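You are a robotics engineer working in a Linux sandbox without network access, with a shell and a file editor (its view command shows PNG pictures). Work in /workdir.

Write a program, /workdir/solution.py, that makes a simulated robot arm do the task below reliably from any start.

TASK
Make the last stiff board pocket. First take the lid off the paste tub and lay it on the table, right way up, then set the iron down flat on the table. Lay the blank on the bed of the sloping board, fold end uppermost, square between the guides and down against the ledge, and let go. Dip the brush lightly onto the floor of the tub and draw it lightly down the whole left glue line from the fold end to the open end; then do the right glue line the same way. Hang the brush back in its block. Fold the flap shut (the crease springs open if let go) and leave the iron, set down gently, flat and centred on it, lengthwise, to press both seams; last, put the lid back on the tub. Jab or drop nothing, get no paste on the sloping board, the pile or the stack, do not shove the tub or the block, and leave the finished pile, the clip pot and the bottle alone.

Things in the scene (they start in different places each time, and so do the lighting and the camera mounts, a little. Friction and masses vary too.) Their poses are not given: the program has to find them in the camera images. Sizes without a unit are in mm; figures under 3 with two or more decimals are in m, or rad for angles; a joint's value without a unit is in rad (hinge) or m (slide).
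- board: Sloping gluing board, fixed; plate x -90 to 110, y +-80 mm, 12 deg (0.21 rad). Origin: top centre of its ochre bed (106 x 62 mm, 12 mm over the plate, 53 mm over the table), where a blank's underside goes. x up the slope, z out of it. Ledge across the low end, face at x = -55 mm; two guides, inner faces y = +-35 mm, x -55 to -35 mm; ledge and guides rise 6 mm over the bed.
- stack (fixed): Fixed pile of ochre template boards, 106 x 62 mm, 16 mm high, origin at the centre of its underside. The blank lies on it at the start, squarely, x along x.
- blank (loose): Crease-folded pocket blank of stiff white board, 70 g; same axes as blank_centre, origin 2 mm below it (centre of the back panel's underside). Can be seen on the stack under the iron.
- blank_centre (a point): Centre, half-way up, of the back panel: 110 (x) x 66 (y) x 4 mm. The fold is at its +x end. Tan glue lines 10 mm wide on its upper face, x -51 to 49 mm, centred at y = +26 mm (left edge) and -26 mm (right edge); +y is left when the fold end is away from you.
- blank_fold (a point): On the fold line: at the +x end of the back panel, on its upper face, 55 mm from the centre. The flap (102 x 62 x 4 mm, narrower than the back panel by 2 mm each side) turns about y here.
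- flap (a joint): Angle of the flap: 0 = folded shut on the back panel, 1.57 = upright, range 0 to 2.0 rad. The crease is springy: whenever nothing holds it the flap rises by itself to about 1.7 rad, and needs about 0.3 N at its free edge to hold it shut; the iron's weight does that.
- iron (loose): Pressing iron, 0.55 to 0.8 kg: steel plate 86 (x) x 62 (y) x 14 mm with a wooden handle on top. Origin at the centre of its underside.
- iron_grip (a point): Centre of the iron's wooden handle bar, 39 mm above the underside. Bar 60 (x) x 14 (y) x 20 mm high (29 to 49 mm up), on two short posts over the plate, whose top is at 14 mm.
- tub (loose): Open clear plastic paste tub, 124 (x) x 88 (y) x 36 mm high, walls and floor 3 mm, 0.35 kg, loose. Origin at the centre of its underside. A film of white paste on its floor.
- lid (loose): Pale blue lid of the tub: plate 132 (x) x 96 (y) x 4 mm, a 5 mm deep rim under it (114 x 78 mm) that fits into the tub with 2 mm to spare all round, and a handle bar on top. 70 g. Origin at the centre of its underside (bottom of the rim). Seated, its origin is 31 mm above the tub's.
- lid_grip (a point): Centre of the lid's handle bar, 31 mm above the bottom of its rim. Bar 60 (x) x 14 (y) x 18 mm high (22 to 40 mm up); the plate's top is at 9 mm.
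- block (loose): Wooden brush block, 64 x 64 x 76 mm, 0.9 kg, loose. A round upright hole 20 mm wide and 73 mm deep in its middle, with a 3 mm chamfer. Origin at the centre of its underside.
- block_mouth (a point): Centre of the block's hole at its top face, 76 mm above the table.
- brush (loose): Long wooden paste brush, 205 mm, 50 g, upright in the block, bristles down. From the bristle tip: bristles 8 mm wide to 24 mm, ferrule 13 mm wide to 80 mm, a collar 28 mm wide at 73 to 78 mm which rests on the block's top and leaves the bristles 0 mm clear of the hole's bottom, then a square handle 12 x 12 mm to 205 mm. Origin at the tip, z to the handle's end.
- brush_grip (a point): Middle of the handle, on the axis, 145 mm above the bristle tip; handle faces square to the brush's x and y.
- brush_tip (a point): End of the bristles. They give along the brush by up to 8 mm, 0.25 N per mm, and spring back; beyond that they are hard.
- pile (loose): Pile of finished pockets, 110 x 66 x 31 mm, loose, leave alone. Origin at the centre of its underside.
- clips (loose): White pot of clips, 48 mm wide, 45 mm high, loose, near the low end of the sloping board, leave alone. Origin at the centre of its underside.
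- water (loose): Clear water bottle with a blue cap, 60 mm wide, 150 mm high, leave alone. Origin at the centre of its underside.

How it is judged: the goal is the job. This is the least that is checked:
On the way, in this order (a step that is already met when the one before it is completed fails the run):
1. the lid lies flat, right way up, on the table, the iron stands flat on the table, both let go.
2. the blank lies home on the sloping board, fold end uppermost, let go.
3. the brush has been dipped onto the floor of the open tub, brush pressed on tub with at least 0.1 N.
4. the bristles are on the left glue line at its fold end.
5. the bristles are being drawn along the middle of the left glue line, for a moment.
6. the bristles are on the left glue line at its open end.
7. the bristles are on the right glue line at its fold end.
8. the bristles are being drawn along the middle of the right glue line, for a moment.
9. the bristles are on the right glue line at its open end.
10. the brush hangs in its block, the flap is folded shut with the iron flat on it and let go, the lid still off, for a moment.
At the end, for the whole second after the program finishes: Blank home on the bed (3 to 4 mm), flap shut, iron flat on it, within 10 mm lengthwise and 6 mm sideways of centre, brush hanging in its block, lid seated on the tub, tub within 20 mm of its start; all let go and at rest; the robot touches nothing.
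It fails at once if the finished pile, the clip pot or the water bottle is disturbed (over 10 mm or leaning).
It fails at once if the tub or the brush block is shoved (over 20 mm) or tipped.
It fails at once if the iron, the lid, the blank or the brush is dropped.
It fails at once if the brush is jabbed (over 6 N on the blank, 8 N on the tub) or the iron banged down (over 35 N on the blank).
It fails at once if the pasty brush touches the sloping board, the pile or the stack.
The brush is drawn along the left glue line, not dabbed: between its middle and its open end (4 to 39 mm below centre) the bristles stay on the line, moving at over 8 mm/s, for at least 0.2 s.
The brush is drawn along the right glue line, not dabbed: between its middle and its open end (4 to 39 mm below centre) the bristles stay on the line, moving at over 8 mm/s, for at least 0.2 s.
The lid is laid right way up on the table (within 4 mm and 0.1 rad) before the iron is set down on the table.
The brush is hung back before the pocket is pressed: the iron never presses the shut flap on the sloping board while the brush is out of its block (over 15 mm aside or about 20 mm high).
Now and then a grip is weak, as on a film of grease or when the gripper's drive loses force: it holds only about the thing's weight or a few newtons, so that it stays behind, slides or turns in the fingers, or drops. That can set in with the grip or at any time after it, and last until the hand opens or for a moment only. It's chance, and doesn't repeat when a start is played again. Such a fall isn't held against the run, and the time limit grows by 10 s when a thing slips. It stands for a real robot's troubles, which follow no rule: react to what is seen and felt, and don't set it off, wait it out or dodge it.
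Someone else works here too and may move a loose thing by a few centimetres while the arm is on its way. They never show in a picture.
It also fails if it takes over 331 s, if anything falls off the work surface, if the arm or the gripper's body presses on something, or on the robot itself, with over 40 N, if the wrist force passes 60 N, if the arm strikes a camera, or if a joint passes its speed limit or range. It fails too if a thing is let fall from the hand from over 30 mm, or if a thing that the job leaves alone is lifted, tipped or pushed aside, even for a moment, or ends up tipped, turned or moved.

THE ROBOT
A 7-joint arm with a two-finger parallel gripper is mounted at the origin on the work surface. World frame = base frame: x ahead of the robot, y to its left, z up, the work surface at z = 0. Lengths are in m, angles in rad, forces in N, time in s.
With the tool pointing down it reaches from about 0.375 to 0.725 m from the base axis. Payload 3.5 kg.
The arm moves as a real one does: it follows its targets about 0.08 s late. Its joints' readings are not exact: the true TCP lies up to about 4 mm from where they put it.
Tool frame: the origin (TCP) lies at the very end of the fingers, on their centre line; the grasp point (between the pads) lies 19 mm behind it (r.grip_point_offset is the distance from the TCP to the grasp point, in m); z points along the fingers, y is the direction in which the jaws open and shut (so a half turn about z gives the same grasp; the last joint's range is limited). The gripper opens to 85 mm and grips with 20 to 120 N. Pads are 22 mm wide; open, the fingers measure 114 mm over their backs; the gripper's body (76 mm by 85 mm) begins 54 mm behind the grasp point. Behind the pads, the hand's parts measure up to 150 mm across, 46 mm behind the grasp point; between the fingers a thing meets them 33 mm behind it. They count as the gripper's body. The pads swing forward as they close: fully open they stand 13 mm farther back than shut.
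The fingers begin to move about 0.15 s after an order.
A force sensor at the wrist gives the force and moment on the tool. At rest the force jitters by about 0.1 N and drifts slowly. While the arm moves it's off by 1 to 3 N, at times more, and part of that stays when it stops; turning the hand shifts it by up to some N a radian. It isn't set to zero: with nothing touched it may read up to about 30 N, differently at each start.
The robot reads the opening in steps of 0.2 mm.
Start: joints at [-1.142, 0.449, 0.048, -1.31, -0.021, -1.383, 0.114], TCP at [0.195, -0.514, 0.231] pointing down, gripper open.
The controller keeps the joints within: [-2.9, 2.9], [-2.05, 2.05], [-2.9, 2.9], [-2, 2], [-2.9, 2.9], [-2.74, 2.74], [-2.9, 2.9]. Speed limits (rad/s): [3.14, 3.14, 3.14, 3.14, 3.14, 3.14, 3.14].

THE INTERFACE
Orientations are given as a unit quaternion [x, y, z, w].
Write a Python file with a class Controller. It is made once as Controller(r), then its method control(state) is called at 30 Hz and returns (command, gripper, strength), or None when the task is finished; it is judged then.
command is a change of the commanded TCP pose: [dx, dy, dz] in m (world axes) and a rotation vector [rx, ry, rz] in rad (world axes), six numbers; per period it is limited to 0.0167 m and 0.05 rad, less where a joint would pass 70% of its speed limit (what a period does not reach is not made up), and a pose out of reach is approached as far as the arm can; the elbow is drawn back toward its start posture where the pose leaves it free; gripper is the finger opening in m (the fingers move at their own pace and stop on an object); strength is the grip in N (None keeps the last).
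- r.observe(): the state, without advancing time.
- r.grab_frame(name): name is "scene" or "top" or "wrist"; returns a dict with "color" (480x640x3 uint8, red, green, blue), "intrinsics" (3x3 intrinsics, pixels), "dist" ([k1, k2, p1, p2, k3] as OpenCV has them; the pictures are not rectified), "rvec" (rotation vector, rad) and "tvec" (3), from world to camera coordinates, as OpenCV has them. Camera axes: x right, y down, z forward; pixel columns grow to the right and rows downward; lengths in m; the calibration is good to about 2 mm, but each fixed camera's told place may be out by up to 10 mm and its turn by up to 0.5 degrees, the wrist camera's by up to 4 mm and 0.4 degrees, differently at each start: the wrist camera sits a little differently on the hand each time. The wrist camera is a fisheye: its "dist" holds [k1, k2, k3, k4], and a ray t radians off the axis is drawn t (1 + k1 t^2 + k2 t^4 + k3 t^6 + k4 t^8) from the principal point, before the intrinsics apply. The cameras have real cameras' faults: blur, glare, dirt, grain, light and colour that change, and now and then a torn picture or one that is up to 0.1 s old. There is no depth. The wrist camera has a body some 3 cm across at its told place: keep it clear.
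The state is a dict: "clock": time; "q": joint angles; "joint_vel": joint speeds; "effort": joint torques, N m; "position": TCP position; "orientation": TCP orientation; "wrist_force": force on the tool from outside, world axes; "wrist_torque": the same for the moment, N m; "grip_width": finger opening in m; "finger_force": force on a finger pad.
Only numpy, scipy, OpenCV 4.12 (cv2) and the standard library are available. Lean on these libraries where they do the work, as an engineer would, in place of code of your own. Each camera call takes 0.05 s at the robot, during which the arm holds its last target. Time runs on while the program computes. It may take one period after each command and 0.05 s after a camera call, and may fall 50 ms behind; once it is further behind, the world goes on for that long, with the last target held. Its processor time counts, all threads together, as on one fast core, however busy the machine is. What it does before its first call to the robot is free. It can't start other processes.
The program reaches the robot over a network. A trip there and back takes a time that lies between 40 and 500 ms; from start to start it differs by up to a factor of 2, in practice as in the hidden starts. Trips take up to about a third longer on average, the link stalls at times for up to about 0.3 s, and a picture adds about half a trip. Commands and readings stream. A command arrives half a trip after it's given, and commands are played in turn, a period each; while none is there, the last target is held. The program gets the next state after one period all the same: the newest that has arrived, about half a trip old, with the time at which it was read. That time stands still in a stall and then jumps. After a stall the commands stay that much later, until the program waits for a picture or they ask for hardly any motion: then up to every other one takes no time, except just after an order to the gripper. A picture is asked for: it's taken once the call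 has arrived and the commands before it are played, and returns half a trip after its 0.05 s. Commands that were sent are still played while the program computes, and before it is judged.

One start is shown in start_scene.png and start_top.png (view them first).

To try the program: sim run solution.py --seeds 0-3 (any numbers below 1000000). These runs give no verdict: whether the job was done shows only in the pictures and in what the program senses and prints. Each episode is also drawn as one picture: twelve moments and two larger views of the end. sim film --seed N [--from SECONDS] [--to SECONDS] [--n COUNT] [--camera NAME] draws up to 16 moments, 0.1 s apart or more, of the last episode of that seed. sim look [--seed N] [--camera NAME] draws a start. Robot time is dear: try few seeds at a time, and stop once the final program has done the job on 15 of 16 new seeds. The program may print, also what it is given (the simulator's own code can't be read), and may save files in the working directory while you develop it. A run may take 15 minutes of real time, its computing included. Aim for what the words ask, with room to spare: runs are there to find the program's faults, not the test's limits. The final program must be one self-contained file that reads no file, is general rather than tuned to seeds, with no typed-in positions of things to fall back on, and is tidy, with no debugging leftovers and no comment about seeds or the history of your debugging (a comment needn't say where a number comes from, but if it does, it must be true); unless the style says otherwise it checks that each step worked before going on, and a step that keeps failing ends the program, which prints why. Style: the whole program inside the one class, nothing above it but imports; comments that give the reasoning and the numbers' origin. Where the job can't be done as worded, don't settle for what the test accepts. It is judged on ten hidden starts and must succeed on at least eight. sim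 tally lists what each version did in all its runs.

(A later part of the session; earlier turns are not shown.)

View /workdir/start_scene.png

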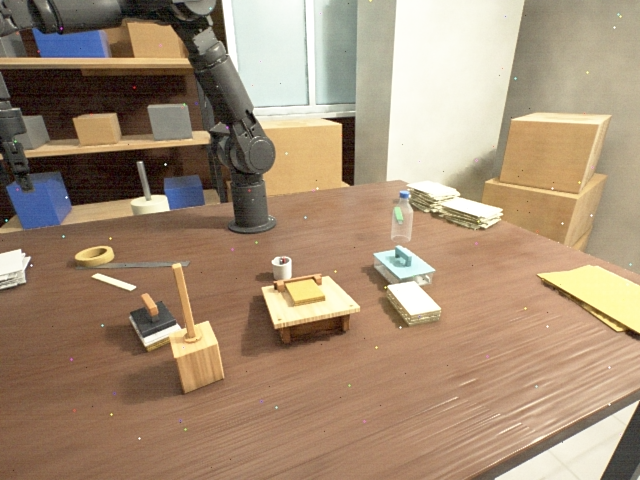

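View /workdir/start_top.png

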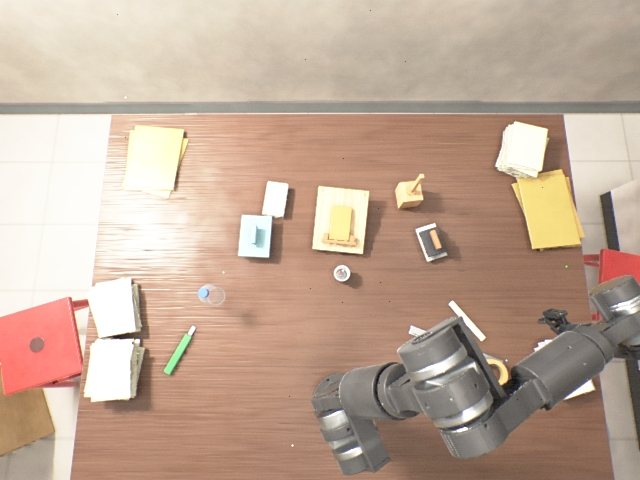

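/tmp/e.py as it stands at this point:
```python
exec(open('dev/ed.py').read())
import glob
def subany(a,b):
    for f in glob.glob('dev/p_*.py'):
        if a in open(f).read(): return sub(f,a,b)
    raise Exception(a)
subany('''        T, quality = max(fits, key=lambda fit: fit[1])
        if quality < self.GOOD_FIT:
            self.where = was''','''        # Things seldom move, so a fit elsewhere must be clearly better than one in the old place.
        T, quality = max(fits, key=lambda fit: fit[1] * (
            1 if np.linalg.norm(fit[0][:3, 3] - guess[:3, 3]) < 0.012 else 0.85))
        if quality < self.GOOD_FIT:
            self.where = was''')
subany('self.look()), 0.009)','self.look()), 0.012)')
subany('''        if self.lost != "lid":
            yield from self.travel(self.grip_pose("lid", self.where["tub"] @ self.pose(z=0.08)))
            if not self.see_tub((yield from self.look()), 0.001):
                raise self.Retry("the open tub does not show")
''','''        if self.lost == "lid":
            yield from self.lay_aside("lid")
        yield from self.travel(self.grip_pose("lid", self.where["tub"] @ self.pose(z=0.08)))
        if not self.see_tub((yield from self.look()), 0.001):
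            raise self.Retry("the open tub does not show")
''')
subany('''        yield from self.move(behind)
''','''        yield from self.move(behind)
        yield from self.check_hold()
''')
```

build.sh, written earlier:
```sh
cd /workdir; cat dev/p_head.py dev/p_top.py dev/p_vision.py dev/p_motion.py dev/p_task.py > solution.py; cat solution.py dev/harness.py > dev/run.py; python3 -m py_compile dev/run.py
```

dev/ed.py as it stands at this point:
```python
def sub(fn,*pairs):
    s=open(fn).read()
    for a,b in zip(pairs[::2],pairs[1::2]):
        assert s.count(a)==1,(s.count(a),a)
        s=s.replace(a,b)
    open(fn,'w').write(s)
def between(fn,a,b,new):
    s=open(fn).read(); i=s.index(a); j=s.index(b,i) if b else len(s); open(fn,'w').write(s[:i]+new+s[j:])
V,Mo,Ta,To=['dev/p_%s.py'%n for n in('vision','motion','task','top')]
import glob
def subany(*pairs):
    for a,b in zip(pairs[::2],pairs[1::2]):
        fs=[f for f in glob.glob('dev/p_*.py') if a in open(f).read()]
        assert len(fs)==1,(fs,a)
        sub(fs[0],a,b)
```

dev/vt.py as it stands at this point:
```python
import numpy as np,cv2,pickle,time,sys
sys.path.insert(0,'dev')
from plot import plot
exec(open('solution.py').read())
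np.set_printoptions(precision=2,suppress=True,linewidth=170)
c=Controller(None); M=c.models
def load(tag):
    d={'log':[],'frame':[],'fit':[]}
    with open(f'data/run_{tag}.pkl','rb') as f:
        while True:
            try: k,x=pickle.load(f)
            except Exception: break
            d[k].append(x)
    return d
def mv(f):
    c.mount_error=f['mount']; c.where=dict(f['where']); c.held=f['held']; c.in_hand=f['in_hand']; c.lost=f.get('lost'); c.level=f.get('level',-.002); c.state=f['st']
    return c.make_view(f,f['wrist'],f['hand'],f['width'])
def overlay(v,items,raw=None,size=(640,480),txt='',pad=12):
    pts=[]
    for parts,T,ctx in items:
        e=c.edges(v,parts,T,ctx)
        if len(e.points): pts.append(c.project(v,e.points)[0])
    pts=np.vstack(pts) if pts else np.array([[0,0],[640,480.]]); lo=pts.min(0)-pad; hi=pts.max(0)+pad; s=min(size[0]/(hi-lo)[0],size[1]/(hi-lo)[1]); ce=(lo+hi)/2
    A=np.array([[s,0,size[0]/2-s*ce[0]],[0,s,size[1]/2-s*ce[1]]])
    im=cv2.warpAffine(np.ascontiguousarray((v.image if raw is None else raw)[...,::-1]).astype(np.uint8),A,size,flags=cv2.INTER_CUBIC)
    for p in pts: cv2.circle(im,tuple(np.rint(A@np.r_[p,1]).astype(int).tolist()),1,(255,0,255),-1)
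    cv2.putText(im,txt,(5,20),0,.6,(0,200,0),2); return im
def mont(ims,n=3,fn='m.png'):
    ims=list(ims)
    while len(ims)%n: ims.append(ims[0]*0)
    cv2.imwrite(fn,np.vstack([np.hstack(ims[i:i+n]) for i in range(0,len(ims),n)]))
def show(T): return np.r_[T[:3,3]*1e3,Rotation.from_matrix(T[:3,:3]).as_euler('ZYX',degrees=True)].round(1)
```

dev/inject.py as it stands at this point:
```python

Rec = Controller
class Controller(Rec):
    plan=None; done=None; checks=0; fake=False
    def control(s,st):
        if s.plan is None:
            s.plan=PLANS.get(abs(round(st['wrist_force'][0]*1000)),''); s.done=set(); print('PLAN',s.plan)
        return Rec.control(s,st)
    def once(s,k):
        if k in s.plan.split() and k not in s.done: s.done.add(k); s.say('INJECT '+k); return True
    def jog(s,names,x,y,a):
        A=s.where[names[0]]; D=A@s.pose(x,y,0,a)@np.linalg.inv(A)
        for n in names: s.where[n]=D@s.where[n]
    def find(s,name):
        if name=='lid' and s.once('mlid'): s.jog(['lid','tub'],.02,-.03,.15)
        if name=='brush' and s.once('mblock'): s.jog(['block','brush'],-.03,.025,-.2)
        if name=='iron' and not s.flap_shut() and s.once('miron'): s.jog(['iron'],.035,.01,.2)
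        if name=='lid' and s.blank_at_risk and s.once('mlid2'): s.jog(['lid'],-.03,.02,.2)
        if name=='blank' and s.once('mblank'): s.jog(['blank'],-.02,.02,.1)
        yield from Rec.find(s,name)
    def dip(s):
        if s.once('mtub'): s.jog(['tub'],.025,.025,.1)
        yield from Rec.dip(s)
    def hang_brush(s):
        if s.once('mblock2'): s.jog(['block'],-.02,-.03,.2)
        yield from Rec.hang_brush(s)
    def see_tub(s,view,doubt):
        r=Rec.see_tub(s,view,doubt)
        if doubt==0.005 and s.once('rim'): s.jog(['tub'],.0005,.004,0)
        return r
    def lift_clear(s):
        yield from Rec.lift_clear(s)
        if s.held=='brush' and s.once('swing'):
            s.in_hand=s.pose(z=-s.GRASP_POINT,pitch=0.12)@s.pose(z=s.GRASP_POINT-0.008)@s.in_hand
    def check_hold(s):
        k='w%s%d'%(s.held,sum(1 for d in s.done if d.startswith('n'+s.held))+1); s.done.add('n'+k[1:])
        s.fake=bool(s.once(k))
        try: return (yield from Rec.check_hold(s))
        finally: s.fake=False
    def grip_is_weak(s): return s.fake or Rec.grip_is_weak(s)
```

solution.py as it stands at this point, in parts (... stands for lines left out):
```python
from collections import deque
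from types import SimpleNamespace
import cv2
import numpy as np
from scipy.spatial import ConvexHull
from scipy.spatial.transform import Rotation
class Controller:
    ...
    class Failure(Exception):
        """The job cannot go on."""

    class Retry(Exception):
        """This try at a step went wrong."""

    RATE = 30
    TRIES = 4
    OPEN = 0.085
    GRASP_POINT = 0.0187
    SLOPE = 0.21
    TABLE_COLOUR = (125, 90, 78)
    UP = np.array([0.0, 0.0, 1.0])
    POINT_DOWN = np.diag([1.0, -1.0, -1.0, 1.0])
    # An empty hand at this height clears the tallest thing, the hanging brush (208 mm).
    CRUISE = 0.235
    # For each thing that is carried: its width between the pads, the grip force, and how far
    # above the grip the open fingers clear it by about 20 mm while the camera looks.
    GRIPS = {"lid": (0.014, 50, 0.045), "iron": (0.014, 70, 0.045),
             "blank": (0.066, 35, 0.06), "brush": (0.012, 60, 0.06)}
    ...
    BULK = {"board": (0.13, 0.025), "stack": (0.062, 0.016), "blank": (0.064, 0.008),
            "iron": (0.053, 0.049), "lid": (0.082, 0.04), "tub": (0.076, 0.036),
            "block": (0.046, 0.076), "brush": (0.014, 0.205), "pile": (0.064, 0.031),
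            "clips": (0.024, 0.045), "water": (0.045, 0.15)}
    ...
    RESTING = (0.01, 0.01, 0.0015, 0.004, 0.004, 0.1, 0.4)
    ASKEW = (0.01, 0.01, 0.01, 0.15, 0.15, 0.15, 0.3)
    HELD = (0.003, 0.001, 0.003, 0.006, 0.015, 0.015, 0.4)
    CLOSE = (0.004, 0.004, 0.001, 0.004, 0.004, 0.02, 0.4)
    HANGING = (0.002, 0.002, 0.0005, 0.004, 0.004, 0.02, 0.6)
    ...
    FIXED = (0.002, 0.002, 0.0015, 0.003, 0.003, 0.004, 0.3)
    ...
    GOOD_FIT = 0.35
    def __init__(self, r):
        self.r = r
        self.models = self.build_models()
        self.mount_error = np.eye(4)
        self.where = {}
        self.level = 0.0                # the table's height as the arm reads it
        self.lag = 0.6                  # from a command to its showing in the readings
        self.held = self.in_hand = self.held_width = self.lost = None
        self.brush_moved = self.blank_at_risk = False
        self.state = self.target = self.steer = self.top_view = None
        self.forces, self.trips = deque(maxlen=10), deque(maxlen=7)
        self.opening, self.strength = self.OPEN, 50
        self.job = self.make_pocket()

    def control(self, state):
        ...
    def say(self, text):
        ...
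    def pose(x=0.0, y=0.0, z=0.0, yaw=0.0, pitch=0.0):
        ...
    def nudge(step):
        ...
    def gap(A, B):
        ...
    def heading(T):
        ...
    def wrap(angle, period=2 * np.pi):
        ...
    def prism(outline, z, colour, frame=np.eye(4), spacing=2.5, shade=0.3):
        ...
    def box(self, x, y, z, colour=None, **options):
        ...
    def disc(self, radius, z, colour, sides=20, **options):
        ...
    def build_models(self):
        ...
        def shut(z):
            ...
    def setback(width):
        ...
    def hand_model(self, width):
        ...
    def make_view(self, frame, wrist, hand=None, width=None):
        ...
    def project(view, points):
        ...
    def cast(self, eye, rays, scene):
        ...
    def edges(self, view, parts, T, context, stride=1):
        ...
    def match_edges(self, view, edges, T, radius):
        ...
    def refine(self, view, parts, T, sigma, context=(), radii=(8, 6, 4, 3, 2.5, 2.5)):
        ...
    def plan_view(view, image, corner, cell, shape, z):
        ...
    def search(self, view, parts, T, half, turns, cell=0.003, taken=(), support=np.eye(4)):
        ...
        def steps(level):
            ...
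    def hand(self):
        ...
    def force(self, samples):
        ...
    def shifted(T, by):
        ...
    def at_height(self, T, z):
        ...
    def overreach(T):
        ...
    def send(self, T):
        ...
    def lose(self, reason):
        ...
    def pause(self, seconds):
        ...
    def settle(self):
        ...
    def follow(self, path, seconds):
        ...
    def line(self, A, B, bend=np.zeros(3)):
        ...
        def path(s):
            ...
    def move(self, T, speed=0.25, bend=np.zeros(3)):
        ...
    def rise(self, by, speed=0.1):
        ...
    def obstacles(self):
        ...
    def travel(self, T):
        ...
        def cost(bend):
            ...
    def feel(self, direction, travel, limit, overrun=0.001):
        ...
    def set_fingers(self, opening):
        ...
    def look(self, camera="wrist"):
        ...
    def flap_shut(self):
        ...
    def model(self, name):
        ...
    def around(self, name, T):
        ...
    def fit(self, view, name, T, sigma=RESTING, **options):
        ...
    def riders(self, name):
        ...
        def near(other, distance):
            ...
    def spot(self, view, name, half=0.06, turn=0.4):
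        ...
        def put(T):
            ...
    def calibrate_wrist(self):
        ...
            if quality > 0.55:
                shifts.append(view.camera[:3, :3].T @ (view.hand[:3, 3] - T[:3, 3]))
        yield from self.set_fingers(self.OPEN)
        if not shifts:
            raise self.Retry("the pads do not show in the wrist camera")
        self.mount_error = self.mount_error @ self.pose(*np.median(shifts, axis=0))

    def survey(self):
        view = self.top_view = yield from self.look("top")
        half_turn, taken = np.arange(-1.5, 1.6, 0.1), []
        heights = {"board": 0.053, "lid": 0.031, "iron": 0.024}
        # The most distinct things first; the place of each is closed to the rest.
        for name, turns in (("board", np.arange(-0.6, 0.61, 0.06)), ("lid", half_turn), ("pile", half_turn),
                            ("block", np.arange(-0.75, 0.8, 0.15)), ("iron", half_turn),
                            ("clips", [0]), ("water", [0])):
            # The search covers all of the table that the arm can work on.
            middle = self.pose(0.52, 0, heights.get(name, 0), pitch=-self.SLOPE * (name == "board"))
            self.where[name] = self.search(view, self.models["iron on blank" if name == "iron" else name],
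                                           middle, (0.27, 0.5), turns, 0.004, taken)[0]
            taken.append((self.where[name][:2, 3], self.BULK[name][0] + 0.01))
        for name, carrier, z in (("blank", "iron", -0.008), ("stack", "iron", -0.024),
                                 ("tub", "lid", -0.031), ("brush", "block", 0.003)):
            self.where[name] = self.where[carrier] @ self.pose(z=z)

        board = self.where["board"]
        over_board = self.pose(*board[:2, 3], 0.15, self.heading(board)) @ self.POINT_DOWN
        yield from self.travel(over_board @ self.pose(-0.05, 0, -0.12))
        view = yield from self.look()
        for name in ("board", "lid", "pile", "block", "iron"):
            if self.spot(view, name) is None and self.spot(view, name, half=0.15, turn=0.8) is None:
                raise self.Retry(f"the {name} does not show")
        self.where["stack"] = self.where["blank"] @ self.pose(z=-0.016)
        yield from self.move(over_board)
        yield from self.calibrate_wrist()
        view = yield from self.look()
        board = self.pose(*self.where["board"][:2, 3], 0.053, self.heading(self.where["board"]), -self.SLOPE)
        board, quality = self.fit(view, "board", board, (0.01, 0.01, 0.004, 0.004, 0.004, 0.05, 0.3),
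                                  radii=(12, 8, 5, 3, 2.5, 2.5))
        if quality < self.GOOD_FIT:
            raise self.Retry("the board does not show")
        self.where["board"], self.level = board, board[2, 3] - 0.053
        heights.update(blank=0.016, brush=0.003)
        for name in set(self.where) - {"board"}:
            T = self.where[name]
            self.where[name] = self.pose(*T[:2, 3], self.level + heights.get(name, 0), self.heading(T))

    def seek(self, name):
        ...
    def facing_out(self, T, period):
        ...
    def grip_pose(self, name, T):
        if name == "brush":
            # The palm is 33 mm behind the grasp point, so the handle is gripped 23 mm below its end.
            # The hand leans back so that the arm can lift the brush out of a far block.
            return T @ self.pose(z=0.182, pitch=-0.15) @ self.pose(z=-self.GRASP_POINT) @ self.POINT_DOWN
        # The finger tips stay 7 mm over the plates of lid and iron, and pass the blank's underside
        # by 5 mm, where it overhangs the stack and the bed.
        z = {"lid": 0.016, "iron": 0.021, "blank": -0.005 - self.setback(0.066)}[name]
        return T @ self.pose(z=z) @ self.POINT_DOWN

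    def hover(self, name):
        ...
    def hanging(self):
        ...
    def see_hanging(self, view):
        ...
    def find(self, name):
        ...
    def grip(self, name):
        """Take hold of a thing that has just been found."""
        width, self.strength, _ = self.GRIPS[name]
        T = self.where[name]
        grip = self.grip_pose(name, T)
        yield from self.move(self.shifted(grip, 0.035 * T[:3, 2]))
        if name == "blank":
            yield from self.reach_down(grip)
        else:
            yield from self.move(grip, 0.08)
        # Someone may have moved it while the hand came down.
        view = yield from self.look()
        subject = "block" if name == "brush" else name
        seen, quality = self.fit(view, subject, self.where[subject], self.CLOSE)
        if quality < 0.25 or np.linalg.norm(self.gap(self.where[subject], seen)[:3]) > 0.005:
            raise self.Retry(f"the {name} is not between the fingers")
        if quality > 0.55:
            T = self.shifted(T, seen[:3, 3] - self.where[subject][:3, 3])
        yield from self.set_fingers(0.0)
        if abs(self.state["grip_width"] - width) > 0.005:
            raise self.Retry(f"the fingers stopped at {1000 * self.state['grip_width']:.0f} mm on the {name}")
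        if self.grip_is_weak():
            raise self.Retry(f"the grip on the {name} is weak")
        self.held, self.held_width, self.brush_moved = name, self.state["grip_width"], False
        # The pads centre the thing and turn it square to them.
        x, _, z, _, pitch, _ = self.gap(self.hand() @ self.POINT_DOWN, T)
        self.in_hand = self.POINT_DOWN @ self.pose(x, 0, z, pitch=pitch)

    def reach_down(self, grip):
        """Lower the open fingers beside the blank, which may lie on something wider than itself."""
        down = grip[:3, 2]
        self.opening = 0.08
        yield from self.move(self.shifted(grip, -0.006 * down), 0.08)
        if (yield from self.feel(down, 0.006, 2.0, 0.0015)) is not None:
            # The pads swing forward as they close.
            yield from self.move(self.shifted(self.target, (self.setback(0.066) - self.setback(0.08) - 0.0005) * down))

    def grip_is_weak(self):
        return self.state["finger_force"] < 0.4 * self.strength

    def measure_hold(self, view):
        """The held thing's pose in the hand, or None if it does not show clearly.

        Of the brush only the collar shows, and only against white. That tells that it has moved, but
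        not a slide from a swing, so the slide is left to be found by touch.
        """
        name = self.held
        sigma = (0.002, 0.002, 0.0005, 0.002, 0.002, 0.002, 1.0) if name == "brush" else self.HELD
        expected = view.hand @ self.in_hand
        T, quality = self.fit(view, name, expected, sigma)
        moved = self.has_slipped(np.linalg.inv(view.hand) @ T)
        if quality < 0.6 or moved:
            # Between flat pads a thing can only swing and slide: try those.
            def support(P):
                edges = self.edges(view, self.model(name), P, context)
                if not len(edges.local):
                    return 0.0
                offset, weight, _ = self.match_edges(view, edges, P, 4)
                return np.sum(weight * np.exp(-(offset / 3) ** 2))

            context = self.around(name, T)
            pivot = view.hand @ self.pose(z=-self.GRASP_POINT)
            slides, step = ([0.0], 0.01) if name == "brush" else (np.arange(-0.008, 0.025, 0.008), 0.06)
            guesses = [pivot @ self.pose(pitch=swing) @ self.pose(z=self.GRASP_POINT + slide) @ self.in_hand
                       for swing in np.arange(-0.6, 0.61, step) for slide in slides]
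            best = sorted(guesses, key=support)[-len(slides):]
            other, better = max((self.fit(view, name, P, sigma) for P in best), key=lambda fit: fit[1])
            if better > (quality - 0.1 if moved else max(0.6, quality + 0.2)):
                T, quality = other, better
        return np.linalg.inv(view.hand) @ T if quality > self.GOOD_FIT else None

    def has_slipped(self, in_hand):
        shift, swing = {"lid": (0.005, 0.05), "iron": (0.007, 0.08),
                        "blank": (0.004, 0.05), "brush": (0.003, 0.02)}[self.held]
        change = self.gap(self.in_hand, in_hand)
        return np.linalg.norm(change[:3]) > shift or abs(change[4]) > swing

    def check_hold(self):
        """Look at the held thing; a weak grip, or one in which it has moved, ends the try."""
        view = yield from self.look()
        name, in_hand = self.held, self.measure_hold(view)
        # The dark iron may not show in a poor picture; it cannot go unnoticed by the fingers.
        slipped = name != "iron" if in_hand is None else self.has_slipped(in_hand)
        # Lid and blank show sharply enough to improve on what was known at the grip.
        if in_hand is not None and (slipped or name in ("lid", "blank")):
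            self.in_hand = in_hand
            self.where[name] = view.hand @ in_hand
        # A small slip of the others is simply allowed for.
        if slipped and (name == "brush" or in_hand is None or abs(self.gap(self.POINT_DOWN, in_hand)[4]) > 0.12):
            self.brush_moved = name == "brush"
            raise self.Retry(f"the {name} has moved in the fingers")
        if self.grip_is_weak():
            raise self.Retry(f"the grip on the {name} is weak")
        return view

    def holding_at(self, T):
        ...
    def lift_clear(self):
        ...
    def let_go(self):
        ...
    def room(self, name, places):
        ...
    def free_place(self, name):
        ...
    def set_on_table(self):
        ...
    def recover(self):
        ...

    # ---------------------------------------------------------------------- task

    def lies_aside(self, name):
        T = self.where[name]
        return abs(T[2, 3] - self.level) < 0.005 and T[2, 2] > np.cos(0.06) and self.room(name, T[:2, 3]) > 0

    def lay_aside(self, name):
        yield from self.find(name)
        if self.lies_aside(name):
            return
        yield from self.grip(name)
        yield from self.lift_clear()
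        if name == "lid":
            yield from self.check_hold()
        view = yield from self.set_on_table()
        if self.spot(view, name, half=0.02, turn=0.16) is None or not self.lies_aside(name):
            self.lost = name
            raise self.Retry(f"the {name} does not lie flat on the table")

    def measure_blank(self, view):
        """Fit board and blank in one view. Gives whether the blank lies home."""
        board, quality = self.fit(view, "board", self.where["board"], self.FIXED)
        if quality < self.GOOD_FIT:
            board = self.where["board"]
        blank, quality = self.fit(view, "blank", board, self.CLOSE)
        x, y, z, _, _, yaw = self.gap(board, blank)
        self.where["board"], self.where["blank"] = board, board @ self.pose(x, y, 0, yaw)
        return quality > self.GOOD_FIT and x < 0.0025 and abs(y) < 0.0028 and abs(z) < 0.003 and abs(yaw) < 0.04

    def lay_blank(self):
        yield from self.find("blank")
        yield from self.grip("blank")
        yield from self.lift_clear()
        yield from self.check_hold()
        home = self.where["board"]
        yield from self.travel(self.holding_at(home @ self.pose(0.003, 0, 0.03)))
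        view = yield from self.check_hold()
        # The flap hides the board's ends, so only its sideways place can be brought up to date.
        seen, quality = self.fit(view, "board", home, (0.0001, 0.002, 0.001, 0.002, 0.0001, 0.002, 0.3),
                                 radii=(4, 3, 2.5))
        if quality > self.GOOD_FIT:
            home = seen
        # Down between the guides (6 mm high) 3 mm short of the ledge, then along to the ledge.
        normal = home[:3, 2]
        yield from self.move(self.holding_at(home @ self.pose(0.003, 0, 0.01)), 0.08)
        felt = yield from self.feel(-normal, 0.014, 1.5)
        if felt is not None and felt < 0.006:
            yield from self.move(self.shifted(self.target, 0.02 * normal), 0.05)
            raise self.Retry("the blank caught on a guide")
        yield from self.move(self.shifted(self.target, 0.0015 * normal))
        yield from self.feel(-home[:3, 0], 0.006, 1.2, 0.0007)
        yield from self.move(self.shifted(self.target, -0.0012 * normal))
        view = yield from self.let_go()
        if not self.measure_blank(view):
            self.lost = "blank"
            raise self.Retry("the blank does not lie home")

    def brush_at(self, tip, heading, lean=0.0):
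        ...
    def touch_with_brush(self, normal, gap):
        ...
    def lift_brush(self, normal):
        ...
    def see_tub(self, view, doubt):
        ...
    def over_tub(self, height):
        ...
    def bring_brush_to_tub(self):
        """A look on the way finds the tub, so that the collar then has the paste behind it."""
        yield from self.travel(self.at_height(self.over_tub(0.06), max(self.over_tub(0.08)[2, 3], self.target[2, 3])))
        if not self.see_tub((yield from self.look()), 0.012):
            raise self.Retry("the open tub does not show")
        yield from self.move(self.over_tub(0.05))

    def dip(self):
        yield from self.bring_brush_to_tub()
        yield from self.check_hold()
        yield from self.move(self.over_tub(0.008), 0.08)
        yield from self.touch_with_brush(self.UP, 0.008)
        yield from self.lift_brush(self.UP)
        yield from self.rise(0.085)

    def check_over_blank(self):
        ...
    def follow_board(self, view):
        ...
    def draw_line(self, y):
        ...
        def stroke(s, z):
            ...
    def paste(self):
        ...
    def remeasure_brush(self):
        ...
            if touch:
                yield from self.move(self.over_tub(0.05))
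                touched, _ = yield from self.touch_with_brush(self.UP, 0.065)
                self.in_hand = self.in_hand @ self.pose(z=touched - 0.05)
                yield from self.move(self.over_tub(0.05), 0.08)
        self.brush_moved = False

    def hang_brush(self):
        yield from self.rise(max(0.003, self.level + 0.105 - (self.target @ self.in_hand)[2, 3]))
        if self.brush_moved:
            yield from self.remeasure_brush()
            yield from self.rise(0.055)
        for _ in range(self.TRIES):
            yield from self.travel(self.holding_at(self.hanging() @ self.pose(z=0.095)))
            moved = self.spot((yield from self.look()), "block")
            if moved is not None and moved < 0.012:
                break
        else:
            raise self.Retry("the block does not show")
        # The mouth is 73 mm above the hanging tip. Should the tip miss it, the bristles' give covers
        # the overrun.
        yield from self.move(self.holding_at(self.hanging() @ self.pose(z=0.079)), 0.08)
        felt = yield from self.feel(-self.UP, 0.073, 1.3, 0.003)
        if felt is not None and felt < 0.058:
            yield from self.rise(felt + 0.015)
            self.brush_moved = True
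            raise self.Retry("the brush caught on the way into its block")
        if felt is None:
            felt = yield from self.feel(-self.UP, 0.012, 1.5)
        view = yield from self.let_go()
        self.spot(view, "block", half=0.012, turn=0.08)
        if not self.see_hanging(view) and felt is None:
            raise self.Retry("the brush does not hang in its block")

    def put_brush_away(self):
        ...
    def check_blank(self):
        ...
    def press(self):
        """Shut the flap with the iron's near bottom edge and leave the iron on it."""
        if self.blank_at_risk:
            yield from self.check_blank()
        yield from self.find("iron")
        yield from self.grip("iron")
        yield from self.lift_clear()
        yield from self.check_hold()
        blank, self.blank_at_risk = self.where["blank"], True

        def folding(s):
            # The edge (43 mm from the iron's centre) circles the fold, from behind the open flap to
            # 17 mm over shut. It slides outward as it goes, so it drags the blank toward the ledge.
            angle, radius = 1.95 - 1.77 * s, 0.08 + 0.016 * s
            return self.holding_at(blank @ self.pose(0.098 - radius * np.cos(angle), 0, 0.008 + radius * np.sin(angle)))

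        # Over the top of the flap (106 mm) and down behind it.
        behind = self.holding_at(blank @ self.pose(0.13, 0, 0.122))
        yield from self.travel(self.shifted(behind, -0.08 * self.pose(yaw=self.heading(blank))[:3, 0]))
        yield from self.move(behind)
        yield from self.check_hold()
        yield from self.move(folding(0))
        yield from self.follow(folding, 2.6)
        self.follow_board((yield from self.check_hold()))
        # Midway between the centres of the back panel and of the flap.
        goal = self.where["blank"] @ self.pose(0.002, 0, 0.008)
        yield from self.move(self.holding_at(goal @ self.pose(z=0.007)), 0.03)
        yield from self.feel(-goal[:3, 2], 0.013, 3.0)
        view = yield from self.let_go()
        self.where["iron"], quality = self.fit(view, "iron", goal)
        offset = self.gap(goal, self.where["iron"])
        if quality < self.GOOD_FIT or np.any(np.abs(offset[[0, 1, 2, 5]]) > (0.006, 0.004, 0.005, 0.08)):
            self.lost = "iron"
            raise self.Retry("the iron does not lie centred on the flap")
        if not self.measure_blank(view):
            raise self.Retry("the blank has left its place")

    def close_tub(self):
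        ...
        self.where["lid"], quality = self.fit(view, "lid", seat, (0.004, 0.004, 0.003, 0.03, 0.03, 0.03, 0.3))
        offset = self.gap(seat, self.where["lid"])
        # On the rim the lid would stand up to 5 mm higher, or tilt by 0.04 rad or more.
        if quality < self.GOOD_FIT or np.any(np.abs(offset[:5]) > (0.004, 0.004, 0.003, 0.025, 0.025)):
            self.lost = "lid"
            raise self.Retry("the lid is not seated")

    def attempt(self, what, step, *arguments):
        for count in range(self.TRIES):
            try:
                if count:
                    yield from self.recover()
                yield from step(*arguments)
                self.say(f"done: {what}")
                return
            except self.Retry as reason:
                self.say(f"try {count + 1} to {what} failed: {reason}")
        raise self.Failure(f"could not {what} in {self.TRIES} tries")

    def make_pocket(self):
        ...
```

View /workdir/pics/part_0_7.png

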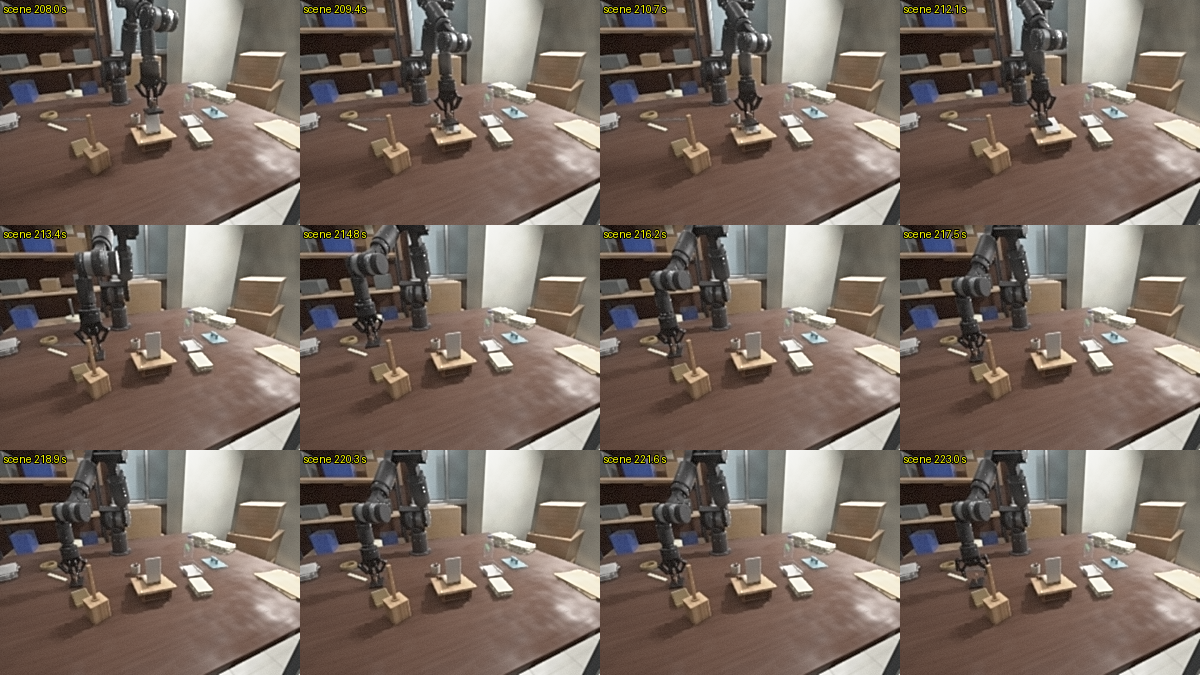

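```bash
cd /workdir && cat > dev/t15.py <<'E'
exec(open('dev/vt.py').read())
import glob
n=0
for fn in sorted(glob.glob('data/run_*.pkl')):
    tag=fn[9:-4]; L=load(tag)['log']; g=lambda k:np.array([l[k] for l in L])
    t,ff,w,o=g('clock'),g('finger_force'),g('grip_width'),g('w')
    on=np.flatnonzero(np.diff((o==0).astype(int))); s=''
    for a,b in zip(on[::2],on[1::2]):
        f=ff[a:b]; k=np.flatnonzero(f>20)
        if not len(k): s+=f' [{t[a]:.0f} none]'; continue
        f=f[k[0]+2:]; n+=1
        if len(f) and f.min()<0.8*ff[a:b].max(): s+=f' [t={t[a]:.0f} w={w[a+k[0]+1]*1e3:.0f} max {ff[a:b].max():.0f} min {f.min():.0f} after {t[a+k[0]+2+np.argmax(f<0.8*ff[a:b].max())]-t[a+k[0]]:.1f}s]'
    print(tag,s)
print(n)
E
python3 dev/t15.py; grep -rn "grip_point_offset" dev/*.py | head -3; awk 'length>115' solution.py
```

```text
14188 
21103 
2811  [t=203 w=13 max 52 min 30 after 2.1s]
295  [t=62 w=65 max 42 min 6 after 0.3s]
4317 
5062  [t=96 w=11 max 60 min 19 after 0.3s]
5970 
694  [t=160 w=13 max 69 min 0 after 0.3s]
7112 
8544 
9323 
9521 
9668  [t=99 w=64 max 39 min 2 after 0.3s] [t=108 w=64 max 39 min 4 after 0.2s]
90
dev/probe0.py:6:        print([a for a in dir(r) if not a.startswith('_')], r.grip_point_offset, os.getcwd())
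            yield from self.move(self.shifted(self.target, (self.setback(0.066) - self.setback(0.08) - 0.0005) * down))
        yield from self.travel(self.at_height(self.over_tub(0.06), max(self.over_tub(0.08)[2, 3], self.target[2, 3])))
            return self.holding_at(blank @ self.pose(0.098 - radius * np.cos(angle), 0, 0.008 + radius * np.sin(angle)))
```

```bash
cd /workdir && cat > /tmp/e.py <<'E'
exec(open('dev/ed.py').read())
subany(
'''    TRIES = 4
    OPEN = 0.085
    GRASP_POINT = 0.0187
    SLOPE = 0.21
    TABLE_COLOUR = (125, 90, 78)
''','''    # Control rate, full opening and the board's slope are the task's.
    RATE = 30
    OPEN = 0.085
    SLOPE = 0.21
    # Leaves room for a few weak grips in a row.
    TRIES = 5
    TABLE_COLOUR = (125, 90, 78)
''',
'''        self.r = r
''','''        self.r = r
        self.grasp_point = abs(r.grip_point_offset)
''',
'''        self.mount_error = np.eye(4)
        self.where = {}
''','''        self.mount_error = np.eye(4)    # from the wrist camera's told pose to its true one
        self.where = {}                 # each thing's pose, as far as it is known
''',
'''        self.held = self.in_hand = self.held_width = self.lost = None
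''','''        self.held = self.in_hand = self.held_width = None
        self.lost = None                # a thing that must be looked for before it is gripped again
''',
'''            # The pads swing forward as they close.
            yield from self.move(self.shifted(self.target, (self.setback(0.066) - self.setback(0.08) - 0.0005) * down))
''','''            # The pads swing forward as they close, and should end 1 mm over what they touched.
            swing = self.setback(0.08) - self.setback(0.066)
            yield from self.move(self.shifted(self.target, -(swing + 0.001) * down))
''',
'''        return self.state["finger_force"] < 0.4 * self.strength
''','''        """A sound grip reads about the ordered force; weak ones have read a third of it or less."""
        return self.state["finger_force"] < 0.5 * self.strength
''',
'''        yield from self.travel(self.at_height(self.over_tub(0.06), max(self.over_tub(0.08)[2, 3], self.target[2, 3])))
''','''        above = self.over_tub(0.08)
        yield from self.travel(self.at_height(above, max(above[2, 3], self.target[2, 3])))
''',
'''            return self.holding_at(blank @ self.pose(0.098 - radius * np.cos(angle), 0, 0.008 + radius * np.sin(angle)))
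''','''            x, z = 0.055 - radius * np.cos(angle), 0.008 + radius * np.sin(angle)
            return self.holding_at(blank @ self.pose(x + 0.043, 0, z))
''',
'''    def check_hold(self):
        """Look at the held thing; a weak grip, or one in which it has moved, ends the try."""
''','''    def check_hold(self, over_goal=False):
        """Look at the held thing; a grip in which it has moved ends the try. So does a weak one,
        unless the thing is just over its goal, which is then the nearest place to put it down."""
''',
'''        if self.grip_is_weak():
            raise self.Retry(f"the grip on the {name} is weak")
        return view
''','''        if self.grip_is_weak() and not over_goal:
            raise self.Retry(f"the grip on the {name} is weak")
        return view
''',
'''        view = yield from self.check_hold()
        # The flap hides''','''        view = yield from self.check_hold(over_goal=True)
        # The flap hides''',
'''        yield from self.follow(folding, 2.6)
        self.follow_board((yield from self.check_hold()))
''','''        yield from self.follow(folding, 2.6)
        self.follow_board((yield from self.check_hold(over_goal=True)))
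''',
'''        # Lid and blank show sharply enough to improve on what was known at the grip.
''','''        # A slip is allowed for. Lid and blank show sharply enough to be brought up to date in any case.
''',
'''        # A small slip of the others is simply allowed for.
''','''        # The brush's slide cannot be seen, and a hand tilted to undo a wide swing might touch something.
''',
'''    def has_slipped(self, in_hand):
''','''    def has_slipped(self, in_hand):
        """Whether a measured hold differs from the known one by more than the fit's own error."""
''',
'''        if quality < self.GOOD_FIT or np.any(np.abs(offset[[0, 1, 2, 5]]) > (0.006, 0.004, 0.005, 0.08)):
''','''        # The task allows 10 mm lengthwise and 6 mm sideways.
        if quality < self.GOOD_FIT or np.any(np.abs(offset[[0, 1, 2, 5]]) > (0.006, 0.004, 0.005, 0.08)):
''',
'''        return quality > self.GOOD_FIT and x < 0.0025''','''        # The guides leave it 2 mm to either side, and so 0.04 rad at most over half its length.
        return quality > self.GOOD_FIT and x < 0.0025''' .replace(", and so 0.04 rad at most over half its length",""),
'''    def survey(self):
''','''    def survey(self):
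        """Find everything roughly from the top camera, then better from over the board, which also
        gives the table's height. The iron hides blank and stack, the lid the tub: they lie under them."""
''',
'''    def lay_aside(self, name):
''','''    def lay_aside(self, name):
        """Take lid or iron from wherever it is and leave it flat on a free part of the table."""
''',
'''    def dip(self):
''','''    def dip(self):
        """Touch the tub's floor lightly, and lift the bristles well over its 36 mm wall."""
''',
'''    def hang_brush(self):
''','''    def hang_brush(self):
        """Carry the brush over its block (76 mm high) and lower it by feel until the collar rests."""
''',
'''    def attempt(self, what, step, *arguments):
''','''    def attempt(self, what, step, *arguments):
        """Do a step, and do it again after putting things right if one of its checks fails."""
''',
)
for f in glob.glob('dev/p_*.py'):
    s=open(f).read(); open(f,'w').write(s.replace('self.GRASP_POINT','self.grasp_point'))
sub('dev/vt.py','c=Controller(None)','c=Controller(SimpleNamespace(grip_point_offset=0.0187))')
E
python3 /tmp/e.py && sed -i 's/s.GRASP_POINT/s.grasp_point/g; s/def check_hold(s):/def check_hold(s,**kw):/; s/Rec.check_hold(s))/Rec.check_hold(s,**kw))/' dev/inject.py && sh dev/build.sh && awk 'length>115' solution.py; python3 -m pyflakes solution.py 2>&1 | head; python3 - <<'E'
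import re
s=open('/workdir/solution.py').read()
for n in re.findall(r'def (\w+)',s)+re.findall(r'^    ([A-Z_]+) =',s,re.M):
    if len(re.findall(r'\b'+n+r'\b',s))<2: print('unused',n)
for n in set(re.findall(r'self\.(\w+) =',s)):
    if len(re.findall(r'self\.'+n+r'\b',s))<2: print('attr',n)
print(re.findall(r'(?i)seed|debug|todo',s))
E
grep -rn "0.018" data/*.txt | head -1; python3 -c "
import pickle
print(type(pickle.load(open('/workdir/data/p0.pkl','rb'))))"; sed -n 1,12p dev/probe0.py
```

```text
unused __init__
unused control
[]
<class 'tuple'>
import numpy as np, pickle, time, os
class Controller:
    def __init__(s,r):
        s.r=r; s.n=0
        np.set_printoptions(precision=4,suppress=True,linewidth=160)
        print([a for a in dir(r) if not a.startswith('_')], r.grip_point_offset, os.getcwd())
    def control(s,st):
        s.n+=1
        if s.n==1:
            print(st)
            out={}
            for c in ('scene','top','wrist'):
```

```bash
cd /workdir && python3 - <<'E'
exec(open('dev/ed.py').read())
subany('''        self.grasp_point = abs(r.grip_point_offset)
        self.models = self.build_models()
''','''        self.models = self.build_models()
        self.grasp_point = r.grip_point_offset
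''','weak ones have read a third of it or less','weak ones were measured at a third of it or less')
E
sh dev/build.sh; md5sum solution.py; sim run solution.py --seeds 100-103
```

```text
2524f15256579f3b52d46cc540693801  solution.py
seed 100: ran (252.61 s, 4.15 s of it while the program computed)
  peaks (forces smoothed over 0.04 s; joint_speed as a share of its limit): {'wrist_N': 11.65, 'joint_speed': 0.22}
  printed:
      12.3 s  done: find the things
      33.3 s  done: lay the lid on the table
      59.5 s  done: set the iron on the table
      88.8 s  done: lay the blank on the bed
      96.2 s  try 1 to paste both lines failed: the grip on the brush is weak
     153.5 s  done: paste both lines
     178.1 s  done: hang up the brush
     208.0 s  done: press the pocket
     220.4 s  try 1 to close the tub failed: the grip on the lid is weak
     249.5 s  done: close the tub
     251.0 s  the pocket is made
seed 101: ran (246.87 s, 3.06 s of it while the program computed)
  peaks (forces smoothed over 0.04 s; joint_speed as a share of its limit): {'wrist_N': 16.08, 'joint_speed': 0.21}
  printed:
      12.8 s  done: find the things
      34.9 s  done: lay the lid on the table
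      60.4 s  done: set the iron on the table
      95.1 s  done: lay the blank on the bed
     157.7 s  done: paste both lines
     185.8 s  done: hang up the brush
     215.7 s  done: press the pocket
     243.7 s  done: close the tub
     245.2 s  the pocket is made
seed 102: ran (229.27 s, 3.73 s of it while the program computed)
  peaks (forces smoothed over 0.04 s; joint_speed as a share of its limit): {'wrist_N': 11.1, 'joint_speed': 0.26}
  printed:
      12.6 s  done: find the things
      33.8 s  done: lay the lid on the table
      57.5 s  done: set the iron on the table
      88.6 s  done: lay the blank on the bed
     143.9 s  done: paste both lines
     168.9 s  done: hang up the brush
     199.1 s  done: press the pocket
     226.2 s  done: close the tub
     227.7 s  the pocket is made
seed 103: ran (276.08 s, 4.35 s of it while the program computed)
  peaks (forces smoothed over 0.04 s; joint_speed as a share of its limit): {'wrist_N': 12.91, 'joint_speed': 0.26}
  printed:
      12.2 s  done: find the things
      21.4 s  try 1 to lay the lid on the table failed: the grip on the lid is weak
      41.9 s  done: lay the lid on the table
      65.1 s  done: set the iron on the table
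      83.1 s  try 1 to lay the blank on the bed failed: the blank has moved in the fingers
     133.8 s  done: lay the blank on the bed
     192.8 s  done: paste both lines
     219.7 s  done: hang up the brush
     246.4 s  done: press the pocket
     273.0 s  done: close the tub
     274.4 s  the pocket is made
seed 100 drawn, picture: /workdir/pics/film_28_100.png
seed 101 drawn, picture: /workdir/pics/film_28_101.png
seed 102 drawn, picture: /workdir/pics/film_28_102.png
seed 103 drawn, picture: /workdir/pics/film_28_103.png
4 run
```

View /workdir/pics/film_28_100.png

View /workdir/pics/film_28_103.png

```bash
cd /workdir && sim film --seed 103 --from 74 --to 89 --n 16 --camera wrist; sim tally | tail -3
```

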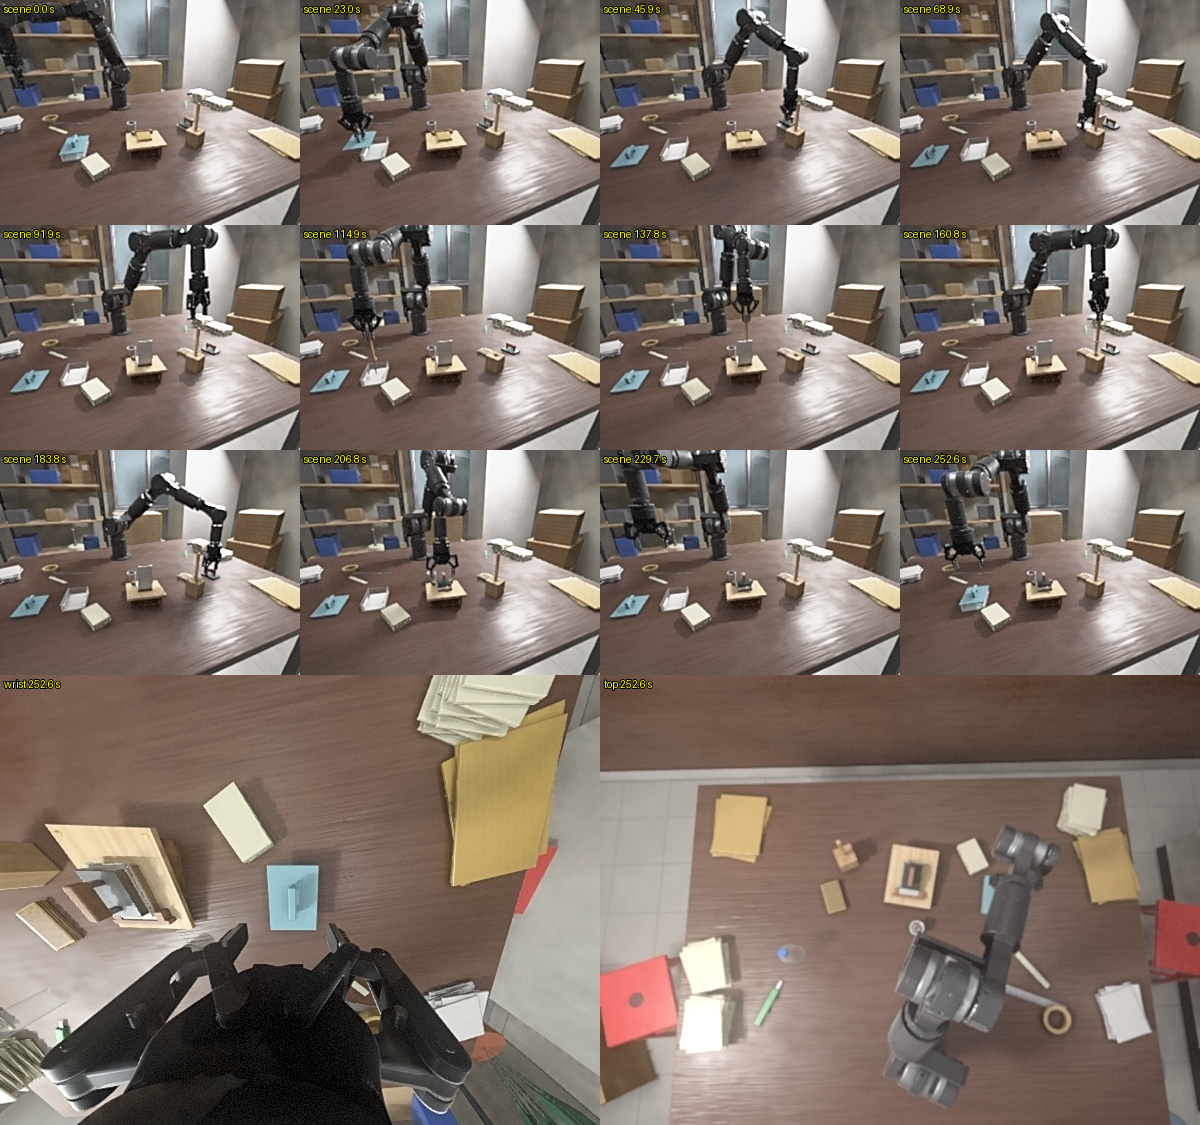

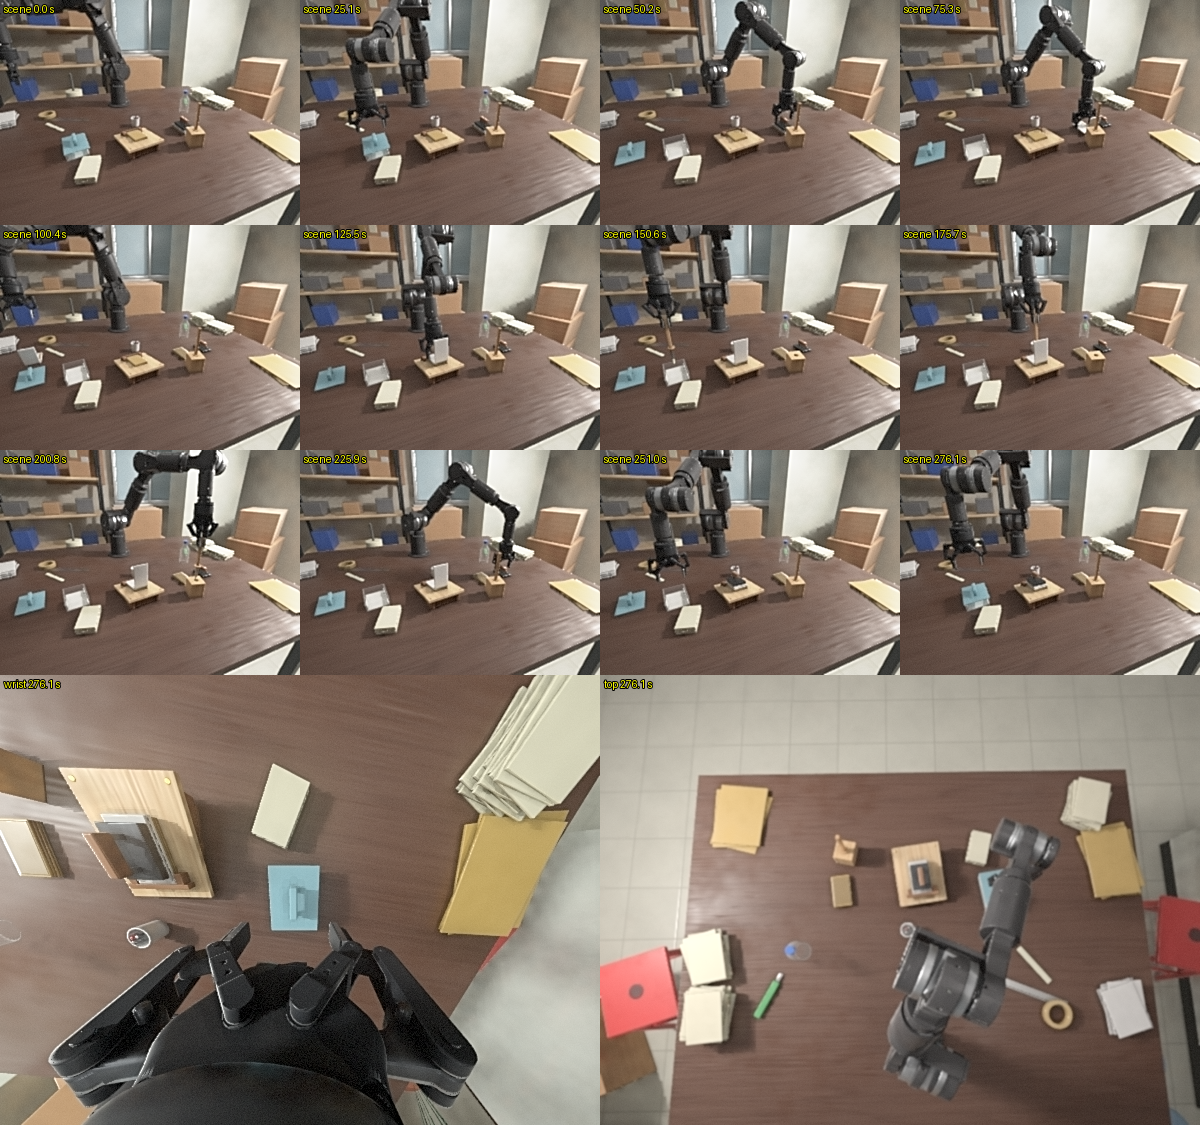

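```text
picture: /workdir/pics/part_1_103.png
version 8, dev/run.py: 4 runs, on seeds 9-12; peak wrist force 17 N, highest fall 0 mm, largest shift of a thing to be left alone 0 mm
version 9, dev/runi.py: 4 runs, on seeds 3,5-7; peak wrist force 13 N, highest fall 2 mm, largest shift of a thing to be left alone 0 mm
version 10, solution.py as it stands: 4 runs, on seeds 100-103; peak wrist force 16 N, highest fall 1 mm, largest shift of a thing to be left alone 0 mm
```

View /workdir/pics/part_1_103.png

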